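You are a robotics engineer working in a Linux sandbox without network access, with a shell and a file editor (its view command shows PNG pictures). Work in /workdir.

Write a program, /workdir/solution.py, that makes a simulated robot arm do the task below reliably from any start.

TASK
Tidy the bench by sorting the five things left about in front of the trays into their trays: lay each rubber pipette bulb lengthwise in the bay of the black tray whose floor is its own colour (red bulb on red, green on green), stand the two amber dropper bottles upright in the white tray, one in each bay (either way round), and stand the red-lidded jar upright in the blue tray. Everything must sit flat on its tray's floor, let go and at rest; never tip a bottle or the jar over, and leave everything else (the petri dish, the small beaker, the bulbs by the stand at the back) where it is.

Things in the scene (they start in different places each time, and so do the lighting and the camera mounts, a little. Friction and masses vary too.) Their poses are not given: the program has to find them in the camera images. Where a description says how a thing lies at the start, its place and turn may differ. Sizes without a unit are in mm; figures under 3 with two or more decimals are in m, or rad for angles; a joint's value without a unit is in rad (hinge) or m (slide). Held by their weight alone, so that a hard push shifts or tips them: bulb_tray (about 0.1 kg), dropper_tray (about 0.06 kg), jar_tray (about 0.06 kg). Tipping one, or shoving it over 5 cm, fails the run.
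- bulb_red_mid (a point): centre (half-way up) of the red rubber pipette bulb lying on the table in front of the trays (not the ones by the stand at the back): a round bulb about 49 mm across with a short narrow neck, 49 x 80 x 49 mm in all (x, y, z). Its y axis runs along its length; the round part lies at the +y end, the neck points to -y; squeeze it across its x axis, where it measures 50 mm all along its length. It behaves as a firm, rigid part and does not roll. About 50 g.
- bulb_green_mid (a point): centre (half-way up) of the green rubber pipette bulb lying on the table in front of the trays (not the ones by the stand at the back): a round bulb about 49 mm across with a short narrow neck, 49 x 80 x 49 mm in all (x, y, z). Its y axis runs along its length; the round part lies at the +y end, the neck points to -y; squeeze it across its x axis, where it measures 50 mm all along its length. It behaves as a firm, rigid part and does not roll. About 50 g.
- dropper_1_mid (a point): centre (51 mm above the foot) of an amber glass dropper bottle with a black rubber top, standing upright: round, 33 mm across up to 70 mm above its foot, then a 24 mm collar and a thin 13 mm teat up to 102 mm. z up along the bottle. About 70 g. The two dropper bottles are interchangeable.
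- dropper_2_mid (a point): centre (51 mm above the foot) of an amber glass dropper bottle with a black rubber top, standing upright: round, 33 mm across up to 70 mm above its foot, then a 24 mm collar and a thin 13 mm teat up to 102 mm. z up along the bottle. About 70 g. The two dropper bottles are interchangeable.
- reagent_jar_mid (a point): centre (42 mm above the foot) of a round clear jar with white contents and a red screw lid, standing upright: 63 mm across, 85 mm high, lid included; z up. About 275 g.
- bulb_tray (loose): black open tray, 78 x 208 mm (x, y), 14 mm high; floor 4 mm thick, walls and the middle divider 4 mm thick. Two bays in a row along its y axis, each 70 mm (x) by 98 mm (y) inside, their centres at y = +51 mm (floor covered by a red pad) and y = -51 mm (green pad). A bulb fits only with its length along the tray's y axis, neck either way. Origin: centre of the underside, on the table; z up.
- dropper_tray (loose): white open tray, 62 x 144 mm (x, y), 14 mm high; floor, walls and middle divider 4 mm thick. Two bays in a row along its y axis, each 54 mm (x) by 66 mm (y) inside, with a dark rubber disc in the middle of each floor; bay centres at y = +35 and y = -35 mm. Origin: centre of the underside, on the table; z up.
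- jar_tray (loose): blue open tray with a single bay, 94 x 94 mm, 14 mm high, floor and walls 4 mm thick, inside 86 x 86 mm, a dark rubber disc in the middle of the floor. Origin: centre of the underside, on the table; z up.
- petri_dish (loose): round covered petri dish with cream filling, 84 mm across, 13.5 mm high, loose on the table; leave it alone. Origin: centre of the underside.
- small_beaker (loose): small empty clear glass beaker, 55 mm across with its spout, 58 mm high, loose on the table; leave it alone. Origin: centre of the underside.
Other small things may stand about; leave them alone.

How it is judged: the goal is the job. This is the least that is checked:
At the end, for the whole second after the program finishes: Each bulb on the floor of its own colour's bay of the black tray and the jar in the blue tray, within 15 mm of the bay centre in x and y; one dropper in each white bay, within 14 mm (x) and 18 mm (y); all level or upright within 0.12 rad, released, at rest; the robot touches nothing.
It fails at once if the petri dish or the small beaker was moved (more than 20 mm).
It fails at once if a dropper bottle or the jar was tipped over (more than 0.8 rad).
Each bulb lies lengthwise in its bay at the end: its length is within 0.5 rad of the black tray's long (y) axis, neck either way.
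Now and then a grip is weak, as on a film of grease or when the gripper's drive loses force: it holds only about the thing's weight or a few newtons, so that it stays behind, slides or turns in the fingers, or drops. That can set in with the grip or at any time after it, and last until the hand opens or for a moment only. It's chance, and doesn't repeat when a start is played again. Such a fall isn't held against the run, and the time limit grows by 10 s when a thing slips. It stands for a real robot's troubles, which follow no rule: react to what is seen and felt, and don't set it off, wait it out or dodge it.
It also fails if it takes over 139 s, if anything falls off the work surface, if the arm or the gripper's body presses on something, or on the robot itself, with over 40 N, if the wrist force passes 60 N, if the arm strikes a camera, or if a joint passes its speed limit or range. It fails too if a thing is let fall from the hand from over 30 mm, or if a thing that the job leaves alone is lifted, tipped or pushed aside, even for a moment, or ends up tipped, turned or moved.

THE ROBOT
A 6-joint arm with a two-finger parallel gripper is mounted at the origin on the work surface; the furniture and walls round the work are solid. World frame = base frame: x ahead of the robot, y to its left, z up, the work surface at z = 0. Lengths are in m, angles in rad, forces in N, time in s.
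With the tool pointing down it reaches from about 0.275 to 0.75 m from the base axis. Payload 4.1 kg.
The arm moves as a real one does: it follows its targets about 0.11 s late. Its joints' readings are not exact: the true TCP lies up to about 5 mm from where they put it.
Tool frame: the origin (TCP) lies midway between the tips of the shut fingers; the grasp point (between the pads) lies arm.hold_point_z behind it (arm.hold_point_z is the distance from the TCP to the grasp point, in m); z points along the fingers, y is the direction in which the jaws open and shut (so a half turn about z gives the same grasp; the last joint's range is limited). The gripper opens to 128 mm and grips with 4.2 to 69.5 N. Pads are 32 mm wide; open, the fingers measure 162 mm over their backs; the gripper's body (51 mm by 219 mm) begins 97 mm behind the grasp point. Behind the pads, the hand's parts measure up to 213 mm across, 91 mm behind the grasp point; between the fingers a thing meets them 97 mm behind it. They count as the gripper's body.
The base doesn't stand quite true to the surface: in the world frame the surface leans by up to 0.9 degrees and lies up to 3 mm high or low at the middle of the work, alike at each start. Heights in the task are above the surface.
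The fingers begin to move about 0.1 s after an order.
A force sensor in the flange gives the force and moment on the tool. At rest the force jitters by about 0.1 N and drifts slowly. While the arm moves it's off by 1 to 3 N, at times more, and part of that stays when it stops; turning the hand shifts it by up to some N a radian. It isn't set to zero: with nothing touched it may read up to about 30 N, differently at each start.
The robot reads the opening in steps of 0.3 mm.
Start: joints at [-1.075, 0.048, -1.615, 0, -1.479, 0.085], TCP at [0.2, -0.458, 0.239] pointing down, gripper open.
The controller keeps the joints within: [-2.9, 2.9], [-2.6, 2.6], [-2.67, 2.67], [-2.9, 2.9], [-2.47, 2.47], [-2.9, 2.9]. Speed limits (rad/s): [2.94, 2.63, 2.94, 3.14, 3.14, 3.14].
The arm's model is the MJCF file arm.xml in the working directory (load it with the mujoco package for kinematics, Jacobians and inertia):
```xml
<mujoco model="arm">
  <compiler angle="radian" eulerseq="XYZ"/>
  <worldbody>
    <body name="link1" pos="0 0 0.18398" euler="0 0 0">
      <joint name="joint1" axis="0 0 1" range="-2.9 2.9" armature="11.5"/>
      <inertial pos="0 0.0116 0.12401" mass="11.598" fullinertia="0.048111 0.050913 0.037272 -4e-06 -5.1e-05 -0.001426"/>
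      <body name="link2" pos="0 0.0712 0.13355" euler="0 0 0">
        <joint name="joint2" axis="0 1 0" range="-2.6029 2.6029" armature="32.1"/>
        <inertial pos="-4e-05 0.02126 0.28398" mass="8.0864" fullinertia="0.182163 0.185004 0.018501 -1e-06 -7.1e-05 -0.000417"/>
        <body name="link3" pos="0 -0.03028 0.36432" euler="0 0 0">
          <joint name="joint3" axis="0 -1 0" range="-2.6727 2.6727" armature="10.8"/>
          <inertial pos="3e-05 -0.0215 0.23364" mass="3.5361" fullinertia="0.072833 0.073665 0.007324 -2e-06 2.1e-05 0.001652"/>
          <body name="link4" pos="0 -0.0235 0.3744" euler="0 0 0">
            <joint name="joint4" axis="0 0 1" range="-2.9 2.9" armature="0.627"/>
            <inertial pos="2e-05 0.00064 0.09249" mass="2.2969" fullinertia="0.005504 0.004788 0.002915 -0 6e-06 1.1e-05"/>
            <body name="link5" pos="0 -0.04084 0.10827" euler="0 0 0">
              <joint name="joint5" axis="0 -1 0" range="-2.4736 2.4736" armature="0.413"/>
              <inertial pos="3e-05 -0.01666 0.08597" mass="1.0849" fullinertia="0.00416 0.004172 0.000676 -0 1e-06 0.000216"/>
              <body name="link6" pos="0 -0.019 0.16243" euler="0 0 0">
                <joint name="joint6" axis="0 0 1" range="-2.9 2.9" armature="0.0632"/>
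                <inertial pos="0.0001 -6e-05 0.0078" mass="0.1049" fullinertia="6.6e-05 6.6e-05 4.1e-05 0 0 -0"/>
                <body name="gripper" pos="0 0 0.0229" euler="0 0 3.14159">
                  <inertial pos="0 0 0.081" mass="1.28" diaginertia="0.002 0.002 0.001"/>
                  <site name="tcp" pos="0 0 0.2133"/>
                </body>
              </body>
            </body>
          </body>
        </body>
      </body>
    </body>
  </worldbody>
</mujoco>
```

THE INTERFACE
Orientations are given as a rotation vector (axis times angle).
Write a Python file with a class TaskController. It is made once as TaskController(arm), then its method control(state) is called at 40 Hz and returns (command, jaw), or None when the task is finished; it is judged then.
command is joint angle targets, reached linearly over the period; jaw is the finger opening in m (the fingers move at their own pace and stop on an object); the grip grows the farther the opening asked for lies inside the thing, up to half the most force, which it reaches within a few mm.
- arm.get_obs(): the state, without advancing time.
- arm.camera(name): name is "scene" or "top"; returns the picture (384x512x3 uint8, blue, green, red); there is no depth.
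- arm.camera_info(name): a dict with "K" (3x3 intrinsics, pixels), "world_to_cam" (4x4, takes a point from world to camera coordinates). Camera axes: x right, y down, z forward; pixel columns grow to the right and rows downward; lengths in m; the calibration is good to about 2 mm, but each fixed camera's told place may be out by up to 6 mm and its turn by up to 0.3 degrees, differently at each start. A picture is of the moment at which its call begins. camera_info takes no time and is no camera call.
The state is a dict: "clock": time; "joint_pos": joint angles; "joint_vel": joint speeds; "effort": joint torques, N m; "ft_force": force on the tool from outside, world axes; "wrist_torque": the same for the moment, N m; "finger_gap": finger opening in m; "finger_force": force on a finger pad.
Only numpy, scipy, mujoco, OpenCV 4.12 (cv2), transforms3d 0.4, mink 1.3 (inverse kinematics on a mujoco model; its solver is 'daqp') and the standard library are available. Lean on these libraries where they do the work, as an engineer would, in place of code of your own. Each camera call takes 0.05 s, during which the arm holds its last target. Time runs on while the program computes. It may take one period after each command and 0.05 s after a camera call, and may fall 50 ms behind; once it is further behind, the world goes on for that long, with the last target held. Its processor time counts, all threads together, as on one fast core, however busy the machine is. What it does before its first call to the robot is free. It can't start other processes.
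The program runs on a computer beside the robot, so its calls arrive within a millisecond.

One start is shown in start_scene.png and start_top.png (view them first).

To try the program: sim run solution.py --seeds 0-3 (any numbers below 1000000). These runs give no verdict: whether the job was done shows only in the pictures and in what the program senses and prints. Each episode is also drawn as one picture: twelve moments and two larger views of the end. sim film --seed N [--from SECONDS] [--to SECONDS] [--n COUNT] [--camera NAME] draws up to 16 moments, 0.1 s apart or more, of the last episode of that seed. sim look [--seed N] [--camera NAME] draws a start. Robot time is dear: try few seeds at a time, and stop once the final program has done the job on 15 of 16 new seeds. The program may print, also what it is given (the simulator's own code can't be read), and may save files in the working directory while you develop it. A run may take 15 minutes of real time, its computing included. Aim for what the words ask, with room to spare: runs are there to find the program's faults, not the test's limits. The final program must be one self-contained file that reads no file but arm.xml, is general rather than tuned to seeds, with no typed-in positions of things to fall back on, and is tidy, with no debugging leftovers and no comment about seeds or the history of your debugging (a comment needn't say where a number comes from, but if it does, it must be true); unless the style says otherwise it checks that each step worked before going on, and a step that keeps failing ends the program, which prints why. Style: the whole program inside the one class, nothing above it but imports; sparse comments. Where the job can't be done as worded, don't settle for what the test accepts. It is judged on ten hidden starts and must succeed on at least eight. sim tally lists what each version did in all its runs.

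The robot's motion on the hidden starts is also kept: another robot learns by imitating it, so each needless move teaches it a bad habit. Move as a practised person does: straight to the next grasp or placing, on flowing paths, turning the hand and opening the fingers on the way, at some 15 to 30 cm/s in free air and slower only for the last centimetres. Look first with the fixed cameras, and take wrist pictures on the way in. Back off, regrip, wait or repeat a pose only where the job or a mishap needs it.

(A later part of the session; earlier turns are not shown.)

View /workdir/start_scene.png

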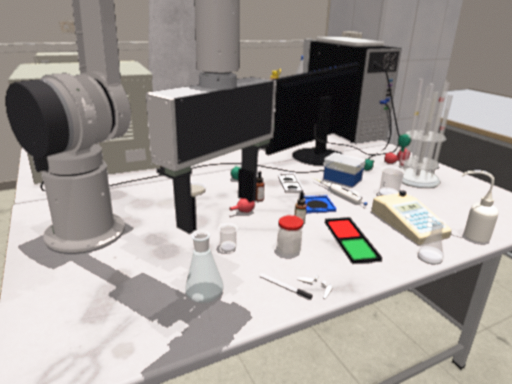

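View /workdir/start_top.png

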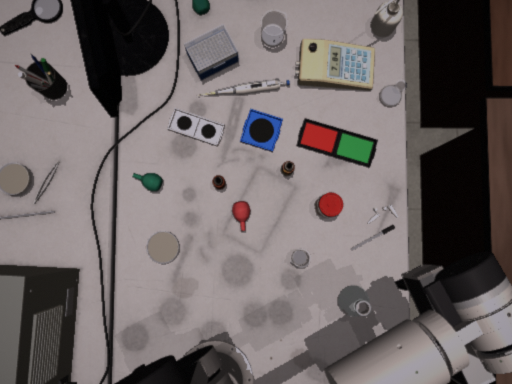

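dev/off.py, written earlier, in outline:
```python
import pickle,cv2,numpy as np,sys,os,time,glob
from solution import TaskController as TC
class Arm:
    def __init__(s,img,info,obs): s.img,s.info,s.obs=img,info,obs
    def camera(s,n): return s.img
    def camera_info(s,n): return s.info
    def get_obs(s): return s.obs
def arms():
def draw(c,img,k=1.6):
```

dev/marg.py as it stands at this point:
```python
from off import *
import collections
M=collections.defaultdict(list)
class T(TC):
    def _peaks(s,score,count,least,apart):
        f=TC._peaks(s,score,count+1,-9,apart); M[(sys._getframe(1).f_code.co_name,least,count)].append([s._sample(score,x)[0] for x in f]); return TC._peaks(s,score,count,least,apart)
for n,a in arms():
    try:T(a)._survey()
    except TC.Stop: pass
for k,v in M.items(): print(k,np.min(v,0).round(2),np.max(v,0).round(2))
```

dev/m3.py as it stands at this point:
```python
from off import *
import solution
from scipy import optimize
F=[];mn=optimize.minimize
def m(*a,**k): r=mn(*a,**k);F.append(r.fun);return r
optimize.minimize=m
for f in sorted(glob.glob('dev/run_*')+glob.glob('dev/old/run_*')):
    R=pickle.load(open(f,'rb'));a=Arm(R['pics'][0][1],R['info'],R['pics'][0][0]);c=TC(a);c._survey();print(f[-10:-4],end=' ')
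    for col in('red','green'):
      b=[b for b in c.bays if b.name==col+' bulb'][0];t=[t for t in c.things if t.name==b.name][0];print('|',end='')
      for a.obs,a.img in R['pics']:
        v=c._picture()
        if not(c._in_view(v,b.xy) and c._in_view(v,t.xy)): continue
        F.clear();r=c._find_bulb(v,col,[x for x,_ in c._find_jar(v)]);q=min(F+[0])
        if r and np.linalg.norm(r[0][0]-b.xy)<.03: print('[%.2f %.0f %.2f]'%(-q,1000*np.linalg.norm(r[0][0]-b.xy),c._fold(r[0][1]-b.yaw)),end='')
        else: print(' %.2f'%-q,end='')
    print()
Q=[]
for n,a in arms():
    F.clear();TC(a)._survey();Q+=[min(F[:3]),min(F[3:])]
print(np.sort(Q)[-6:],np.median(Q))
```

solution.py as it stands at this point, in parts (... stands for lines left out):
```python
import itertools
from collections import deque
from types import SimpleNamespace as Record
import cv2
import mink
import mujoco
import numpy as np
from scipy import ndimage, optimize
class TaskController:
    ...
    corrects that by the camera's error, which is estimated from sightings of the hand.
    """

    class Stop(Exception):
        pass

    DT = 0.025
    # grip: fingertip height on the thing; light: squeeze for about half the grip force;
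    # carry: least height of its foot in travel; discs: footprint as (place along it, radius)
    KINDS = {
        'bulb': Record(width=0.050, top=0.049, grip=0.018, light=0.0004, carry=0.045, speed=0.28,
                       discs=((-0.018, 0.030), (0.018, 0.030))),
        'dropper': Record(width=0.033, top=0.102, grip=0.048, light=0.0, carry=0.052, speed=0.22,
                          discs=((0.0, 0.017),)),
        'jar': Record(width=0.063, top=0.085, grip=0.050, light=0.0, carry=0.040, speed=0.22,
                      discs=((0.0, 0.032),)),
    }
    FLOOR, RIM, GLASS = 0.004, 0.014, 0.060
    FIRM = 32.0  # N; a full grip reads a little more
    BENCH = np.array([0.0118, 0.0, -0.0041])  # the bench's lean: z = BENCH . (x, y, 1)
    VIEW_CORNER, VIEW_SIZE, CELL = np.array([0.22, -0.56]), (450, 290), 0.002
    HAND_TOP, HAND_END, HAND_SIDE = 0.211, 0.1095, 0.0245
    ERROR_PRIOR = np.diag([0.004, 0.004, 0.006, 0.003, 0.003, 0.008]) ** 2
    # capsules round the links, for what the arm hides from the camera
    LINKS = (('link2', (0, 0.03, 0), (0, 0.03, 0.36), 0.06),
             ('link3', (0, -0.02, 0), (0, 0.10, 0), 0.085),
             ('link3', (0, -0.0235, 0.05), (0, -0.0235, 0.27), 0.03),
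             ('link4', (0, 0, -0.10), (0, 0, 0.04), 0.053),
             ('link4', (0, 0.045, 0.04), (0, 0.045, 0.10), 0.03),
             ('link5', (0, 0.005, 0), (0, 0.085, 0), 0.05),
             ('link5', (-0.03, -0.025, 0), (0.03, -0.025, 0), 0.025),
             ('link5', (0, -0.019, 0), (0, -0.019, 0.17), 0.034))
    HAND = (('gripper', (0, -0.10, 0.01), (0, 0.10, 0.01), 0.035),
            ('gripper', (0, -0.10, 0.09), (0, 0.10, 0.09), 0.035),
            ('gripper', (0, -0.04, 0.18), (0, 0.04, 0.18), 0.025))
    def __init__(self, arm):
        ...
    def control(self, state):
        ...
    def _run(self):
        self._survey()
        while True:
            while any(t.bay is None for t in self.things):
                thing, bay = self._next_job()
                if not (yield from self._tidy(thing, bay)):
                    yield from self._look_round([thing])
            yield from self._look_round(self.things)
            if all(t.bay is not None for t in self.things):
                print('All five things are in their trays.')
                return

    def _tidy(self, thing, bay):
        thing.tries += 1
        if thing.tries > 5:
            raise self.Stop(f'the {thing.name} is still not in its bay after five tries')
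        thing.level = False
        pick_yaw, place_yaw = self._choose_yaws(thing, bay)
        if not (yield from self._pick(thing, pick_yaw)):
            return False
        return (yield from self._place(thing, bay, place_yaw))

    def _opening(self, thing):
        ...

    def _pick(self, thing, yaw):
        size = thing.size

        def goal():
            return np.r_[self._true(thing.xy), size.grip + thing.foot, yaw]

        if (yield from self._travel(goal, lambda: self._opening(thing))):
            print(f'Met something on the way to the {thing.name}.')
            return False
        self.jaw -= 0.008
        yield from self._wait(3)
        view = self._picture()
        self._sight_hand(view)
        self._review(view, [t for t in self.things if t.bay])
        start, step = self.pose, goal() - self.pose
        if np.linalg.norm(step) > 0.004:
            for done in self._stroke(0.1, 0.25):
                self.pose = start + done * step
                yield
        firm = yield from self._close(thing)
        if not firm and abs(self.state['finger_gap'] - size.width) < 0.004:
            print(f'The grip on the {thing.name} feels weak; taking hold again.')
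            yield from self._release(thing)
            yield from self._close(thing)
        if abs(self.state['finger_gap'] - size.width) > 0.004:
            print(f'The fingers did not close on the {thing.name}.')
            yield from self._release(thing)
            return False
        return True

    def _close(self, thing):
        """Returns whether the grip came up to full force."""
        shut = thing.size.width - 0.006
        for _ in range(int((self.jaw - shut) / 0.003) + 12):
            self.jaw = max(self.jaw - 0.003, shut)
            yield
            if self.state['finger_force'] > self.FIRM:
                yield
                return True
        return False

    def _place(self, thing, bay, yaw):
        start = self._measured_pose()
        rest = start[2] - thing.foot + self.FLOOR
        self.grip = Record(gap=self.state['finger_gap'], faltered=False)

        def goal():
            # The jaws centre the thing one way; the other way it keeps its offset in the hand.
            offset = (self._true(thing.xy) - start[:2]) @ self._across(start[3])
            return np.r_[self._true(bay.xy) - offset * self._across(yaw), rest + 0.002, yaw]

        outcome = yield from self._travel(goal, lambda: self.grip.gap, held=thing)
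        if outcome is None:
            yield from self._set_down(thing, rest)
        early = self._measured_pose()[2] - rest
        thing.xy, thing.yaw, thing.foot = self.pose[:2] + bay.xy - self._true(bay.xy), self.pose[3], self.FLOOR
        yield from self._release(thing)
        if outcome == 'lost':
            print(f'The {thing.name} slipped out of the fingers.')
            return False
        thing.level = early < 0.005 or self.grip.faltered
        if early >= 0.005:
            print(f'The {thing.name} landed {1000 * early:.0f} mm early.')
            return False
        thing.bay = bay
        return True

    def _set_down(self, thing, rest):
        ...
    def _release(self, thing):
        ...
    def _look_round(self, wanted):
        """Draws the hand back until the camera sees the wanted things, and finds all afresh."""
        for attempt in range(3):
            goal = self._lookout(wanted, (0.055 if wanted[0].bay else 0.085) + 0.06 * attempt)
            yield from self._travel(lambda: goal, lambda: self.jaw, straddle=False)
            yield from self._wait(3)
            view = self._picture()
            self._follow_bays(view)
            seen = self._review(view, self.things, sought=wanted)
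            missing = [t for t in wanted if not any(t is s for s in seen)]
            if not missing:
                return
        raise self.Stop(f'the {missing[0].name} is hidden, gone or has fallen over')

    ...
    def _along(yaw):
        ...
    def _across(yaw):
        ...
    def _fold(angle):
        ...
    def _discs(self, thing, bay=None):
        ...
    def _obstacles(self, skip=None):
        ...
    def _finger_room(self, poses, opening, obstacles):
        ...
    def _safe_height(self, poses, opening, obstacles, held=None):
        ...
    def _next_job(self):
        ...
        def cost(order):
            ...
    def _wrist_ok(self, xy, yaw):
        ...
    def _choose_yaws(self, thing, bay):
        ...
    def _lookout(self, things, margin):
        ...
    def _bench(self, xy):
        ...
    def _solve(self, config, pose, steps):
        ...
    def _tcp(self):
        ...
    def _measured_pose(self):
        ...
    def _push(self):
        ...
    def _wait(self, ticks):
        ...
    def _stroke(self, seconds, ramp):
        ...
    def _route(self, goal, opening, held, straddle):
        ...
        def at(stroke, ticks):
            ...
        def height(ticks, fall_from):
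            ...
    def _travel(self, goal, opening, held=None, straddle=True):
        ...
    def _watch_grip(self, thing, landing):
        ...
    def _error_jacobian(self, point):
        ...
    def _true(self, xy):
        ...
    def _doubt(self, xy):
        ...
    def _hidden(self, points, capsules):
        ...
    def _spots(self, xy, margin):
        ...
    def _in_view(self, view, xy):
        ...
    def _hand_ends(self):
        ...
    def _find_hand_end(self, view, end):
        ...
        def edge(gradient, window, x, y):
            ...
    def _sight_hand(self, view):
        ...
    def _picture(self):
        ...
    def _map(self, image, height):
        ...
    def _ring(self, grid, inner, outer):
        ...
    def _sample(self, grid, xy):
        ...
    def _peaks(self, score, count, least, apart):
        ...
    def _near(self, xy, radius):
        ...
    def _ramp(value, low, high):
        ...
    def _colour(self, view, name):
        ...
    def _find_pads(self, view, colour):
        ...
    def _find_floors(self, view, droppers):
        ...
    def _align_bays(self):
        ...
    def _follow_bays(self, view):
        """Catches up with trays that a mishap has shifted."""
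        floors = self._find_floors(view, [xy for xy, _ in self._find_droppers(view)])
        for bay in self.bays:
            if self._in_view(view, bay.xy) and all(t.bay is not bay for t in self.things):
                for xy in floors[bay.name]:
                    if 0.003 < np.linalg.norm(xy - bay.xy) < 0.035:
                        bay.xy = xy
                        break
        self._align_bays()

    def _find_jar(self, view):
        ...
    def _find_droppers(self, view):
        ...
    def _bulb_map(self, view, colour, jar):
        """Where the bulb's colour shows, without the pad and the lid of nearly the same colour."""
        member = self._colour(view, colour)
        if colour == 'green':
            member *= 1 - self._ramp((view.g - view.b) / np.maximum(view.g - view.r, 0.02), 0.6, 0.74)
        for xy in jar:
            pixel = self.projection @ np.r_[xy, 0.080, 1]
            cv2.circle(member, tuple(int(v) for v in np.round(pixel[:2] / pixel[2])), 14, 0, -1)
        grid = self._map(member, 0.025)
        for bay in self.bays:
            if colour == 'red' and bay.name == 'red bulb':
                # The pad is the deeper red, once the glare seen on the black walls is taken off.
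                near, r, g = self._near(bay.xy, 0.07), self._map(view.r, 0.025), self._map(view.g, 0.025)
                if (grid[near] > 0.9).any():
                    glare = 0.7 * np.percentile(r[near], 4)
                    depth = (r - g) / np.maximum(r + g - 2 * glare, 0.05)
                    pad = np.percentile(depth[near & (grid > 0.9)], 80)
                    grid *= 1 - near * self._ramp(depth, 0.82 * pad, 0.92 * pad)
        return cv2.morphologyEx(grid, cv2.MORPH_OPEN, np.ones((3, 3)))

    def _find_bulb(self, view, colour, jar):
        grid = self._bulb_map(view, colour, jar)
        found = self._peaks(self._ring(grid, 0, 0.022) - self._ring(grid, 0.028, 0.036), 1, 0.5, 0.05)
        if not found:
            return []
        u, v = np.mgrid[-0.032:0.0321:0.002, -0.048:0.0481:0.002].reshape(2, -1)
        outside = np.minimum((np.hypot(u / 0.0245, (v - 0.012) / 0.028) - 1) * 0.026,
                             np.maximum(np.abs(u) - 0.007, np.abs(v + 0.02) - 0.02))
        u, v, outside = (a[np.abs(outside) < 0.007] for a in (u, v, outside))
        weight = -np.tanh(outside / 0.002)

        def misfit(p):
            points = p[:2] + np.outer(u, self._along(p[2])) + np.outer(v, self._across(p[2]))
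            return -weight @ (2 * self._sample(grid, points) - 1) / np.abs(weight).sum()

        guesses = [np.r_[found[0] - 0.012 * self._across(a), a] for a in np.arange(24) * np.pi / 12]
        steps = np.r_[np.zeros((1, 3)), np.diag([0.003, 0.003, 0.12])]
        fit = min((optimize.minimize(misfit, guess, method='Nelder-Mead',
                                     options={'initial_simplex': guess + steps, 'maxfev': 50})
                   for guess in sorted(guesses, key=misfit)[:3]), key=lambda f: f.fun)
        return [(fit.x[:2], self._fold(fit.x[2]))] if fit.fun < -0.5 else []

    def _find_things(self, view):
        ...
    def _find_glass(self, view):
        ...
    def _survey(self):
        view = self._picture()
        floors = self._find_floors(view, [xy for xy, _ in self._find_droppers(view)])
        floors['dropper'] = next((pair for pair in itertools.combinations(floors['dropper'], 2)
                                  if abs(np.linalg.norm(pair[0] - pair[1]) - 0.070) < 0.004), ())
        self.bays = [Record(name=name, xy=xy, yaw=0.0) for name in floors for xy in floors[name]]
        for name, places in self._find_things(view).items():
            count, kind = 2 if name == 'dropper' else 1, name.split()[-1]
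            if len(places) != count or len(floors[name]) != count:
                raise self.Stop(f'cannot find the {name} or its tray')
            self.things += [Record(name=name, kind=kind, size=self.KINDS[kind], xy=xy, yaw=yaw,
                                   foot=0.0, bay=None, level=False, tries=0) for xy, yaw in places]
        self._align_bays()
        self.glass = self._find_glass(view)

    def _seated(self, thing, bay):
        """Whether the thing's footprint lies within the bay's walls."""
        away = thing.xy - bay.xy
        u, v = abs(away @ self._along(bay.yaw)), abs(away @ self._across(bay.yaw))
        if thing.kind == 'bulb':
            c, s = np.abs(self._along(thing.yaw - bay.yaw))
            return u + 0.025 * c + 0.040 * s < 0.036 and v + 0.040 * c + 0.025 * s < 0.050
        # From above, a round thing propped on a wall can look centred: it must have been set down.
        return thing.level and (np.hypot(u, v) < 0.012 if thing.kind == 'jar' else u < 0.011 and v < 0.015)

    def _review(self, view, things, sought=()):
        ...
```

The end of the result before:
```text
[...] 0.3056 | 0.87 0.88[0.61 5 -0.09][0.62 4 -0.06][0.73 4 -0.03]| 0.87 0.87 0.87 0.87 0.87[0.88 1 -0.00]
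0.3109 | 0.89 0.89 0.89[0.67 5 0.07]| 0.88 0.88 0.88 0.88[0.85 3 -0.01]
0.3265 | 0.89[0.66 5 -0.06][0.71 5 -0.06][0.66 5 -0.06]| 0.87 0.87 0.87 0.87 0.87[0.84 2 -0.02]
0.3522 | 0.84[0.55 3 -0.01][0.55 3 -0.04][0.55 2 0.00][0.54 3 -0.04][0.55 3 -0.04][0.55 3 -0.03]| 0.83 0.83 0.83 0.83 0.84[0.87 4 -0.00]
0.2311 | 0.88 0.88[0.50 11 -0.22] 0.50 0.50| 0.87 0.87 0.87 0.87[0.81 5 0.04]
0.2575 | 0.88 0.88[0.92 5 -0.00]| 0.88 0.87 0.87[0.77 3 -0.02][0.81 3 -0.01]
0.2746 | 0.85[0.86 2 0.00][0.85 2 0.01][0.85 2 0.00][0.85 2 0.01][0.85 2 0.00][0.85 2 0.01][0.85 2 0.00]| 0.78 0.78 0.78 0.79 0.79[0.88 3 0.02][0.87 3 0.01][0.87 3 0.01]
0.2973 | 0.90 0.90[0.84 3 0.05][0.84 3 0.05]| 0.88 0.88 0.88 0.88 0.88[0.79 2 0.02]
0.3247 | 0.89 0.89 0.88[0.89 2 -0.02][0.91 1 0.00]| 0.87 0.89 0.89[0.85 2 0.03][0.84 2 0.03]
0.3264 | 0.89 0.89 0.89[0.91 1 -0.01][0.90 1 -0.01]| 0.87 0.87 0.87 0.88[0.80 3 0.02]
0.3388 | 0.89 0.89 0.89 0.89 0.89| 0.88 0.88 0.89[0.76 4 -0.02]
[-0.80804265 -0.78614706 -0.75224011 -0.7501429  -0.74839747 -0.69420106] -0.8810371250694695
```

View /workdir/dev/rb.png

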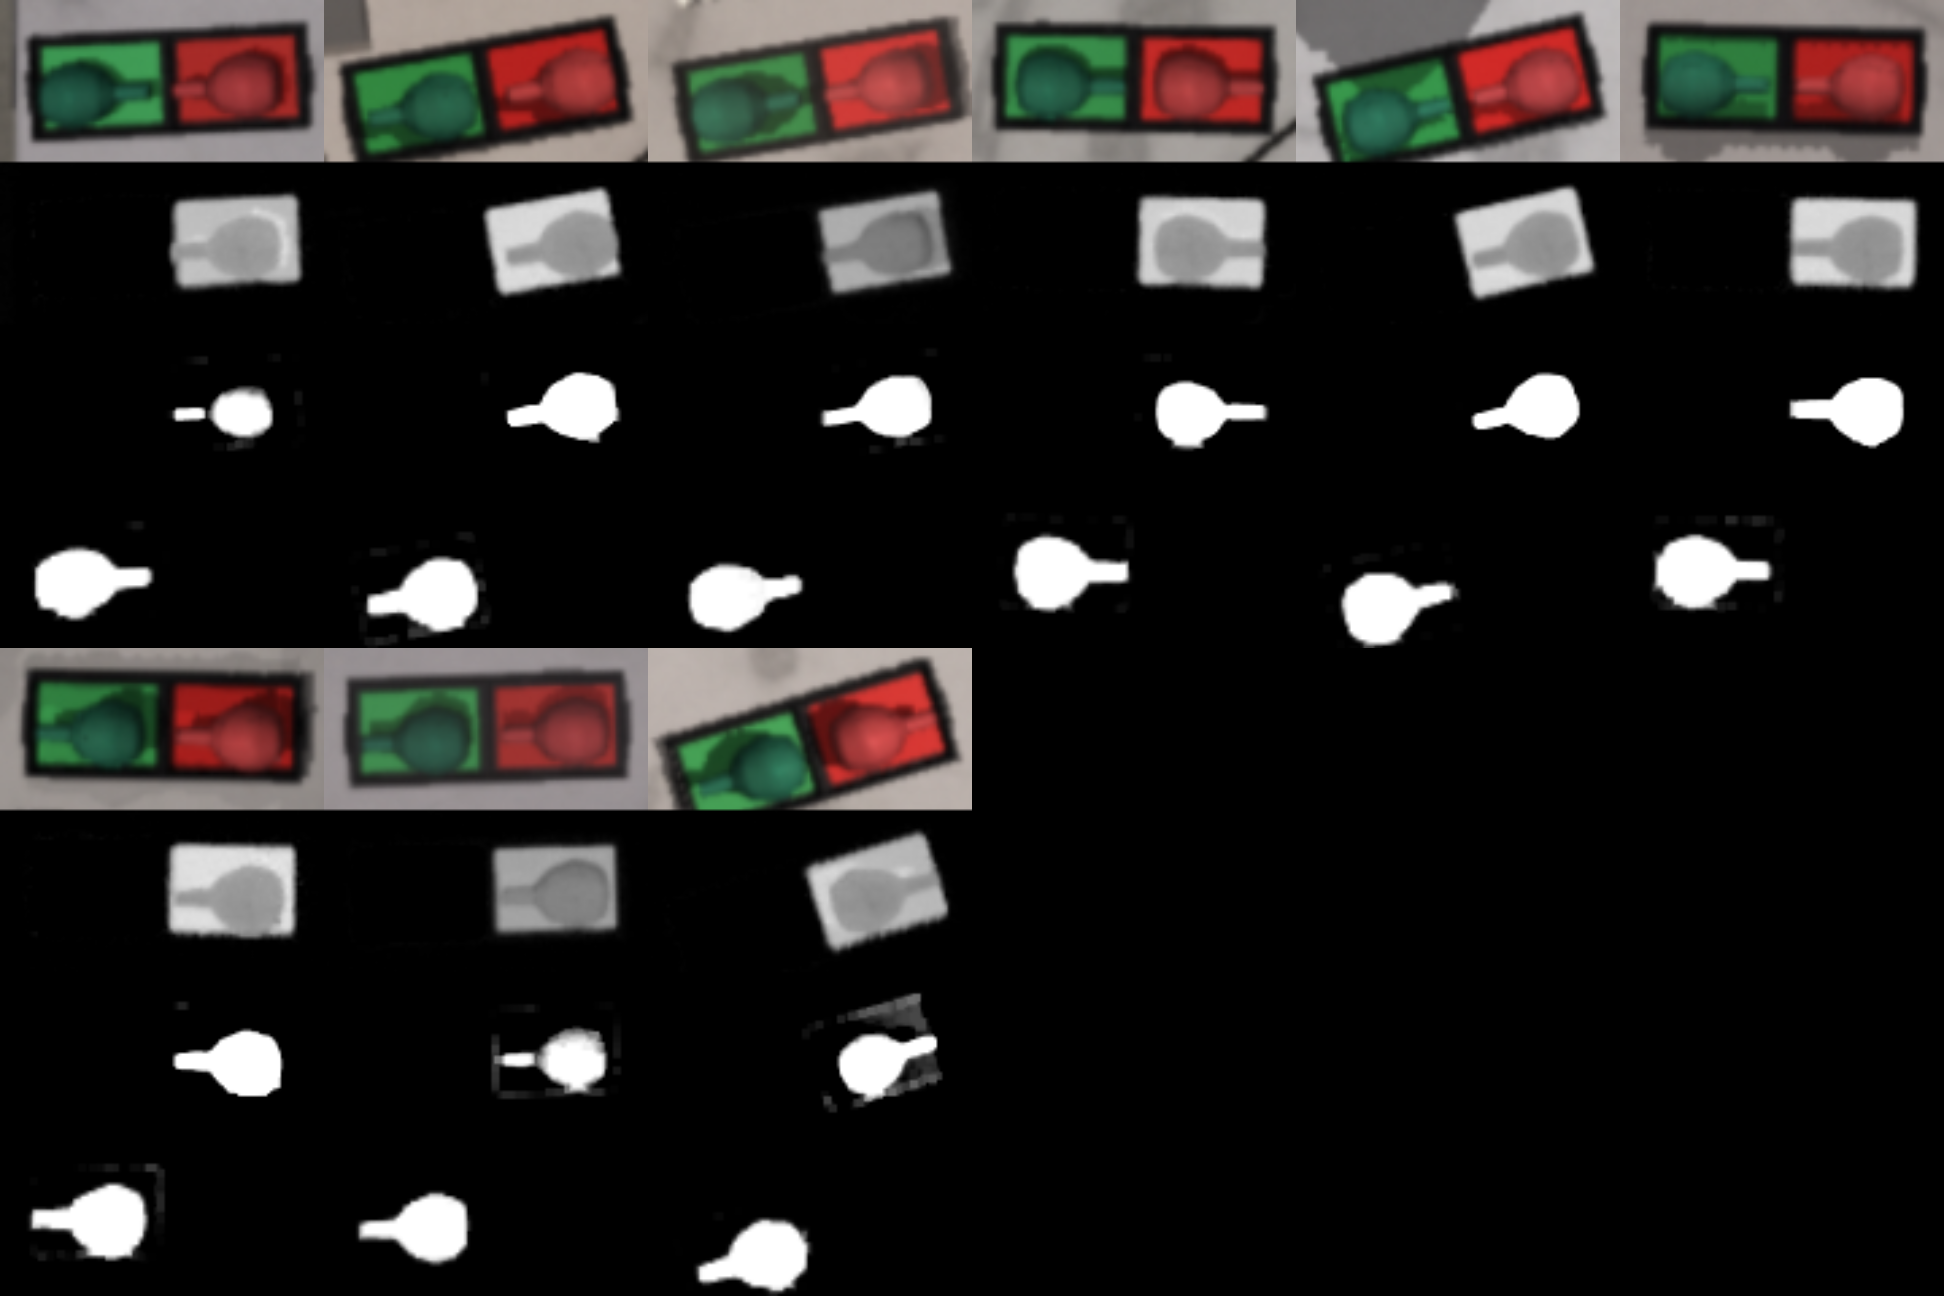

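```bash
cd /workdir; python - <<'E'
s=open('solution.py').read()
a=s.index("                if (grid[near] > 0.9).any():");b=s.index("        return cv2.morphologyEx(grid, cv2.MORPH_OPEN")
s=s[:a]+'''                inner = near & (cv2.erode(grid, np.ones((5, 5))) > 0.9)
                if inner.any():
                    glare = self.P[0] * np.percentile(r[near], 4)
                    depth = (r - g) / np.maximum(r + g - 2 * glare, 0.05)
                    bulb, pad = np.percentile(depth[inner], (self.P[1], self.P[2]))
                    bulb = min(bulb, 0.88 * pad)
                    grid *= 1 - near * self._ramp((depth - bulb) / (pad - bulb), self.P[3], self.P[3]+0.3)
'''+s[b:]
open('solution.py','w').write(s)
E
cat > dev/m4.py <<'E'
from off import *
import itertools
from scipy import optimize
F=[];mn=optimize.minimize
def m(*a,**k): r=mn(*a,**k);F.append(r.fun);return r
optimize.minimize=m;TC.P=(.5,15,75,.4);C=[]
for f in sorted(glob.glob('dev/run_*')+glob.glob('dev/old/run_*')):
    R=pickle.load(open(f,'rb'));a=Arm(R['pics'][0][1],R['info'],R['pics'][0][0]);c=TC(a);c._survey();a.obs,a.img=R['pics'][-1];C.append((c,c._picture()))
for P in itertools.product((0,.35,.7),(15,),(70,85),(.3,.45)):
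    TC.P=P;o=[]
    for c,v in C:
        b=[b for b in c.bays if b.name=='red bulb'][0];F.clear();r=c._find_bulb(v,'red',[x for x,_ in c._find_jar(v)])
        o.append((-min(F+[0]),1000*np.linalg.norm(r[0][0]-b.xy),abs(c._fold(r[0][1]-b.yaw))) if r else (0,99,9))
    o=np.array(o);print(P,np.sort(o[:,0])[:4].round(2),o[:,0].mean().round(2),np.sort(o[:,1])[-3:].round(1),np.sort(o[:,2])[-2:].round(2))
E
python dev/m4.py
```

```text
(0, 15, 70, 0.3) [0.73 0.79 0.79 0.8 ] 0.83 [4.9 5.4 5.7] [0.05 0.06]
(0, 15, 70, 0.45) [0.68 0.8  0.8  0.83] 0.84 [5.1 5.5 7.1] [0.04 0.06]
(0, 15, 85, 0.3) [0.67 0.8  0.81 0.82] 0.83 [5.3 5.6 6.7] [0.05 0.06]
(0, 15, 85, 0.45) [0.51 0.75 0.8  0.83] 0.82 [ 5.1  5.4 19. ] [0.06 0.85]
(0.35, 15, 70, 0.3) [0.65 0.68 0.69 0.7 ] 0.79 [6.2 6.2 7.8] [0.08 0.1 ]
(0.35, 15, 70, 0.45) [0.75 0.78 0.78 0.79] 0.84 [5.3 5.4 6.9] [0.07 0.07]
(0.35, 15, 85, 0.3) [0.69 0.71 0.75 0.76] 0.81 [5.4 5.6 7.7] [0.06 0.07]
(0.35, 15, 85, 0.45) [0.72 0.79 0.79 0.81] 0.84 [5.3 5.5 6.8] [0.05 0.06]
(0.7, 15, 70, 0.3) [0.53 0.54 0.57 0.58] 0.7 [ 7.6  9.4 10.6] [0.19 0.2 ]
(0.7, 15, 70, 0.45) [0.62 0.63 0.68 0.69] 0.79 [6.7 7.2 9.1] [0.1  0.12]
(0.7, 15, 85, 0.3) [0.6  0.63 0.64 0.65] 0.76 [6.7 6.8 9.2] [0.1  0.11]
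(0.7, 15, 85, 0.45) [0.64 0.68 0.69 0.74] 0.81 [ 6.5  7.7 11.4] [0.05 0.44]
```

```bash
cd /workdir; python - <<'E'
s=open('solution.py').read()
def between(a,b,new):
    global s
    i=s.index(a);j=s.index(b,i) if b else len(s);s=s[:i]+new+s[j:]
def rep(a,b):
    global s
    assert s.count(a)==1,a;s=s.replace(a,b)
between("        for bay in self.bays:\n            if colour == 'red'","        return cv2.morphologyEx(grid, cv2.MORPH_OPEN",'''        for bay in (b for b in self.bays if colour == 'red' and b.name == 'red bulb'):
            # Of the two reds in the bay, the pad is the deeper.
            near = self._near(bay.xy, 0.07)
            inner = near & (cv2.erode(grid, np.ones((5, 5))) > 0.9)
            if inner.any():
                depth = self._map((view.r - view.g) / (view.r + view.g + 0.02), 0.025)
                bulb, pad = np.percentile(depth[inner], (15, 70))
                bulb = min(bulb, 0.88 * pad)
                grid *= 1 - near * self._ramp((depth - bulb) / (pad - bulb), 0.3, 0.6)
''')
rep("fit.fun < -0.5 ","fit.fun < -0.58 ")
rep('''                if not (yield from self._tidy(thing, bay)):
                    yield from self._look_round([thing])
''','''                placed = [t for t in self.things if t.bay]
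                doubtful = [] if (yield from self._tidy(thing, bay)) else [thing]
                doubtful += [t for t in placed if t.bay is None]
                if doubtful:
                    yield from self._look_round(doubtful)
''')
rep("thing.level = False\n","thing.landing = None\n")
rep("level=False","landing=None")
rep("        thing.level = early < 0.005 or self.grip.faltered\n","        thing.landing = 'slid' if self.grip.faltered else 'felt' if early < 0.005 else None\n")
rep('''            return u + 0.025 * c + 0.040 * s < 0.036 and v + 0.040 * c + 0.025 * s < 0.050''','''            slack = 0.005 if thing.landing == 'felt' else 0.001
            return max(u + 0.025 * c + 0.040 * s - 0.035, v + 0.040 * c + 0.025 * s - 0.049) < slack''')
rep("        return thing.level and (np.hypot(u, v) < 0.012 if thing.kind == 'jar' else u < 0.011 and v < 0.015)","        inside = np.hypot(u, v) < 0.012 if thing.kind == 'jar' else u < 0.011 and v < 0.015\n        return inside and thing.landing is not None")
rep('''        if (yield from self._travel(goal, lambda: self._opening(thing))):
            print''','''        if (yield from self._approach(thing, goal)):
            print''')
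rep('''    def _close(self''','''    def _approach(self, thing, goal):
        """Brings the fingers down round the thing; returns whether they met something."""
        def opening():
            return self._opening(thing)

        if thing.foot:
            # On a tray it may lie propped on a wall: feel past its shoulder.
            shoulder = thing.foot + thing.size.shoulder
            if (yield from self._travel(lambda: np.r_[goal()[:2], shoulder + 0.012, goal()[3]], opening)):
                return True
            while self.pose[2] > shoulder - 0.008:
                self.pose[2] -= 0.016 * self.DT
                yield
                if self._push() > 3.0:
                    self.pose[2] = self._measured_pose()[2] + 0.001
                    return True
        return bool((yield from self._travel(goal, opening)))

    def _close(self''')
between("    # grip: fingertip","    FLOOR, RIM",'''    # grip: fingertip height on the thing; light: squeeze for about half the grip force;
    # carry: least height of its foot in travel; discs: footprint as (place along it, radius)
    KINDS = {
        'bulb': Record(width=0.050, shoulder=0.049, top=0.049, grip=0.018, light=0.0004,
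                       carry=0.045, speed=0.28, discs=((-0.018, 0.030), (0.018, 0.030))),
        'dropper': Record(width=0.033, shoulder=0.070, top=0.102, grip=0.048, light=0.0,
                          carry=0.052, speed=0.22, discs=((0.0, 0.017),)),
        'jar': Record(width=0.063, shoulder=0.085, top=0.085, grip=0.050, light=0.0,
                      carry=0.040, speed=0.22, discs=((0.0, 0.032),)),
    }
''')
rep("(0.055 if wanted[0].bay else 0.085)","(0.055 if wanted[0].landing else 0.085)")
open('solution.py','w').write(s)
E
python dev/marg.py;python dev/m3.py | cut -c1-150; mv dev/run_* dev/old; cat solution.py dev/wrap.py > dev/d.py; sim run dev/d.py --seeds 200,206 | grep -v drawn; cat solution.py | sed -n 60,215p
```

```text
('_find_droppers', 0.4, 2) [0.67 0.55 0.23] [1.1  0.98 0.49]
('_find_droppers', 0.35, 1) [0.6 0. ] [1.02 0.  ]
('_find_floors', 0.6, 1) [0.84 0.21] [0.94 0.33]
('_find_floors', 0.3, 8) [0.6  0.54 0.45 0.34 0.29 0.28 0.28 0.27 0.27] [0.9  0.89 0.7  0.57 0.51 0.49 0.49 0.45 0.45]
('_find_jar', 0.72, 1) [0.94 0.58] [0.97 0.63]
('_find_bulb', 0.5, 1) [0.75 0.02] [0.92 0.36]
('_find_glass', 0.3, 2) [0.57 0.43 0.4 ] [0.99 0.83 0.76]
0.2599 | 0.90 0.90[0.86 2 0.02][0.85 2 0.02][0.86 2 0.02]| 0.88 0.88[0.86 1 0.02][0.86 1 0.03][0.86 1 0.03]
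0.2607 | 0.88[0.80 5 0.02][0.80 5 0.02][0.80 5 0.02][0.80 5 0.02]| 0.88 0.88 0.88[0.82 3 0.02][0.83 3 0.02]
0.2670 | 0.89 0.89 0.89[0.81 4 -0.05][0.81 4 -0.05]| 0.89 0.89[0.84 4 0.03]
0.2826 | 0.87 0.87 0.87[0.84 2 -0.03][0.84 2 -0.03]| 0.88[0.85 1 -0.01][0.85 1 -0.01][0.85 1 -0.01][0.86 1 -0.01]
0.2974 | 0.89 0.89[0.85 1 0.02][0.85 1 0.02][0.86 1 0.02][0.85 1 0.02]| 0.88[0.82 3 0.01][0.83 2 0.01][0.82 3 0.01][0.82 3 0.01]
0.3056 | 0.87 0.88[0.85 3 -0.06][0.85 3 -0.06][0.86 3 -0.06]| 0.87 0.87 0.87 0.87 0.87[0.88 1 -0.00]
0.3109 | 0.89 0.89 0.89[0.80 2 0.03]| 0.88 0.88 0.88 0.88[0.85 3 -0.01]
0.3265 | 0.89[0.86 3 -0.02][0.86 3 -0.02][0.86 3 -0.02]| 0.87 0.87 0.87 0.87 0.87[0.84 2 -0.02]
0.3522 | 0.84[0.83 2 -0.00][0.83 2 -0.00][0.83 2 -0.00][0.82 2 -0.00][0.82 2 -0.00][0.82 2 -0.00]| 0.83 0.83 0.83 0.83 0.84[0.87 4 -0.00]
0.2311 | 0.88 0.88[0.81 5 -0.02][0.80 6 -0.02][0.81 6 -0.02]| 0.87 0.87 0.87 0.87[0.81 5 0.04]
0.2575 | 0.88 0.88[0.87 5 -0.02]| 0.88 0.87 0.87[0.77 3 -0.02][0.81 3 -0.01]
0.2746 | 0.85[0.71 4 -0.01][0.71 4 -0.01][0.72 4 -0.01][0.72 4 0.00][0.72 3 -0.01][0.71 4 -0.00][0.72 4 -0.01]| 0.78 0.78 0.78 0.79 0.79[0.88 3 0.02][
0.2973 | 0.90 0.90[0.86 2 0.01][0.86 2 0.02]| 0.88 0.88 0.88 0.88 0.88[0.79 2 0.02]
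0.3247 | 0.89 0.89 0.88[0.89 2 -0.01][0.88 2 -0.02]| 0.87 0.89 0.89[0.85 2 0.03][0.84 2 0.03]
0.3264 | 0.89 0.89 0.89[0.83 2 -0.03][0.83 2 -0.03]| 0.87 0.87 0.87 0.88[0.80 3 0.02]
0.3388 | 0.89 0.89 0.89 0.89 0.89| 0.88 0.88 0.89[0.76 4 -0.02]
[-0.80804265 -0.78614706 -0.75224011 -0.7501429  -0.74839747 -0.69420106] -0.8810371250694695
seed 200: ran (32.44 s, 0.59 s of it while the program computed)
  peaks (forces smoothed over 0.04 s; joint_speed as a share of its limit): {'wrist_N': 17.45, 'joint_speed': 0.48}
  printed:
    All five things are in their trays.
    0.3504 
     0.0 JOB dropper [ 0.456 -0.246]; 1.2 hand [3.7 4. ]; 2.4 hand [2.5 0.3]; down 0.2; 
     5.6 JOB dropper [ 0.392 -0.149]; 8.1 hand None; down 0.1 WEAK; 
     12.3 JOB jar [ 0.476 -0.09 ]; 14.5 hand [2.2 0.4]; down 0.2; 
     17.8 JOB red bulb [0.463 0.038]; 19.6 hand [4.4 1.1]; 19.6 hand [3.5 3.4]; down 0.2; 
     22.7 JOB green bulb [0.422 0.144]; 25.0 hand [5.7 2. ]; down 0.7
    END [('jar', [-0.3, 0.7], ''), ('dropper', [-0.6, 1.7], ''), ('dropper', [-0.1, 0.7], ''), ('red bulb', [2.7, -0.3], -0.01), ('green bulb', [2.5, 0.7], -0.02)]
seed 206: ran (30.89 s, 0.67 s of it while the program computed)
  peaks (forces smoothed over 0.04 s; joint_speed as a share of its limit): {'wrist_N': 18.94, 'joint_speed': 0.37}
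  printed:
    All five things are in their trays.
    0.2746 
     0.0 JOB red bulb [ 0.401 -0.202]; 1.2 hand [-0.6  0.9]; 2.5 hand [ 0.9 -1.6]; down 0.2; 
     5.3 JOB dropper [0.44  0.046]; 7.8 hand None; 7.8 hand [1.6 2.3]; down 0.1; 
     11.0 JOB jar [0.439 0.152]; 12.7 hand [4.  0.3]; 12.7 hand [2.6 2.1]; down 0.1; 
     16.0 JOB dropper [0.365 0.2  ]; 18.5 hand [3.9 1.4]; down 0.1; 
     21.8 JOB green bulb [ 0.453 -0.064]; 23.7 hand [ 1.6 -2. ]; down 0.4
    END [('jar', [0.4, 0.8], ''), ('dropper', [-2.3, -0.5], ''), ('dropper', [-1.3, 2.1], ''), ('red bulb', [0.1, 3.7], 0.02), ('green bulb', [1.7, -1.8], 0.01)]
2 run
        self.pose = self._measured_pose()
        self.jaw = self.state['finger_gap']
        self.forces = deque(maxlen=12)

        info = arm.camera_info('top')
        self.projection = info['K'] @ info['world_to_cam'][:3]
        self.eye = np.linalg.inv(info['world_to_cam'])[:3, 3]
        self.error, self.error_cov, self.sightings = np.zeros(6), self.ERROR_PRIOR, []
        self.things, self.bays, self.glass = [], [], []
        self.white = self.grip = None
        self.script = self._run()

    def control(self, state):
        self.state = state
        self.forces.append(state['ft_force'][2])
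        try:
            next(self.script)
        except StopIteration:
            return None
        except self.Stop as reason:
            print('Stopped:', reason)
            return None
        return self._solve(self.target, self.pose, 2), float(self.jaw)

    # ---- the job ----

    def _run(self):
        self._survey()
        while True:
            while any(t.bay is None for t in self.things):
                thing, bay = self._next_job()
                placed = [t for t in self.things if t.bay]
                doubtful = [] if (yield from self._tidy(thing, bay)) else [thing]
                doubtful += [t for t in placed if t.bay is None]
                if doubtful:
                    yield from self._look_round(doubtful)
            yield from self._look_round(self.things)
            if all(t.bay is not None for t in self.things):
                print('All five things are in their trays.')
                return

    def _tidy(self, thing, bay):
        thing.tries += 1
        if thing.tries > 5:
            raise self.Stop(f'the {thing.name} is still not in its bay after five tries')
        thing.landing = None
        pick_yaw, place_yaw = self._choose_yaws(thing, bay)
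        if not (yield from self._pick(thing, pick_yaw)):
            return False
        return (yield from self._place(thing, bay, place_yaw))

    def _opening(self, thing):
        return thing.size.width + 0.018 + 4 * min(self._doubt(thing.xy), 0.005)

    def _pick(self, thing, yaw):
        size = thing.size

        def goal():
            return np.r_[self._true(thing.xy), size.grip + thing.foot, yaw]

        if (yield from self._approach(thing, goal)):
            print(f'Met something on the way to the {thing.name}.')
            return False
        self.jaw -= 0.008
        yield from self._wait(3)
        view = self._picture()
        self._sight_hand(view)
        self._review(view, [t for t in self.things if t.bay])
        start, step = self.pose, goal() - self.pose
        if np.linalg.norm(step) > 0.004:
            for done in self._stroke(0.1, 0.25):
                self.pose = start + done * step
                yield
        firm = yield from self._close(thing)
        if not firm and abs(self.state['finger_gap'] - size.width) < 0.004:
            print(f'The grip on the {thing.name} feels weak; taking hold again.')
            yield from self._release(thing)
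            yield from self._close(thing)
        if abs(self.state['finger_gap'] - size.width) > 0.004:
            print(f'The fingers did not close on the {thing.name}.')
            yield from self._release(thing)
            return False
        return True

    def _approach(self, thing, goal):
        """Brings the fingers down round the thing; returns whether they met something."""
        def opening():
            return self._opening(thing)

        if thing.foot:
            # On a tray it may lie propped on a wall: feel past its shoulder.
            shoulder = thing.foot + thing.size.shoulder
            if (yield from self._travel(lambda: np.r_[goal()[:2], shoulder + 0.012, goal()[3]], opening)):
                return True
            while self.pose[2] > shoulder - 0.008:
                self.pose[2] -= 0.016 * self.DT
                yield
                if self._push() > 3.0:
                    self.pose[2] = self._measured_pose()[2] + 0.001
                    return True
        return bool((yield from self._travel(goal, opening)))

    def _close(self, thing):
        """Returns whether the grip came up to full force."""
        shut = thing.size.width - 0.006
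        for _ in range(int((self.jaw - shut) / 0.003) + 12):
            self.jaw = max(self.jaw - 0.003, shut)
            yield
            if self.state['finger_force'] > self.FIRM:
                yield
                return True
        return False

    def _place(self, thing, bay, yaw):
        start = self._measured_pose()
        rest = start[2] - thing.foot + self.FLOOR
        self.grip = Record(gap=self.state['finger_gap'], faltered=False)

        def goal():
            # The jaws centre the thing one way; the other way it keeps its offset in the hand.
            offset = (self._true(thing.xy) - start[:2]) @ self._across(start[3])
            return np.r_[self._true(bay.xy) - offset * self._across(yaw), rest + 0.002, yaw]

        outcome = yield from self._travel(goal, lambda: self.grip.gap, held=thing)
        if outcome is None:
            yield from self._set_down(thing, rest)
        early = self._measured_pose()[2] - rest
        thing.xy, thing.yaw, thing.foot = self.pose[:2] + bay.xy - self._true(bay.xy), self.pose[3], self.FLOOR
        yield from self._release(thing)
        if outcome == 'lost':
            print(f'The {thing.name} slipped out of the fingers.')
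            return False
        thing.landing = 'slid' if self.grip.faltered else 'felt' if early < 0.005 else None
        if early >= 0.005:
            print(f'The {thing.name} landed {1000 * early:.0f} mm early.')
            return False
        thing.bay = bay
        return True

    def _set_down(self, thing, rest):
        """Creeps down until the thing stands. A weak grip slides before the floor is felt."""
        while self._measured_pose()[2] > rest - (0.001 if self.grip.faltered else 0.004):
            speed, touch = (0.025, 4.0) if self.pose[2] > rest + 0.003 else (0.009, 2.5)
            self.pose[2] -= speed * self.DT
            yield
            self._watch_grip(thing, True)
            if self._push() > touch:
                break
        self.pose[2] = self._measured_pose()[2]

    def _release(self, thing):
        self.jaw = thing.size.width + 0.018
        for _ in range(20):
            yield
            if self.state['finger_gap'] > self.jaw - 0.009:
                break
```

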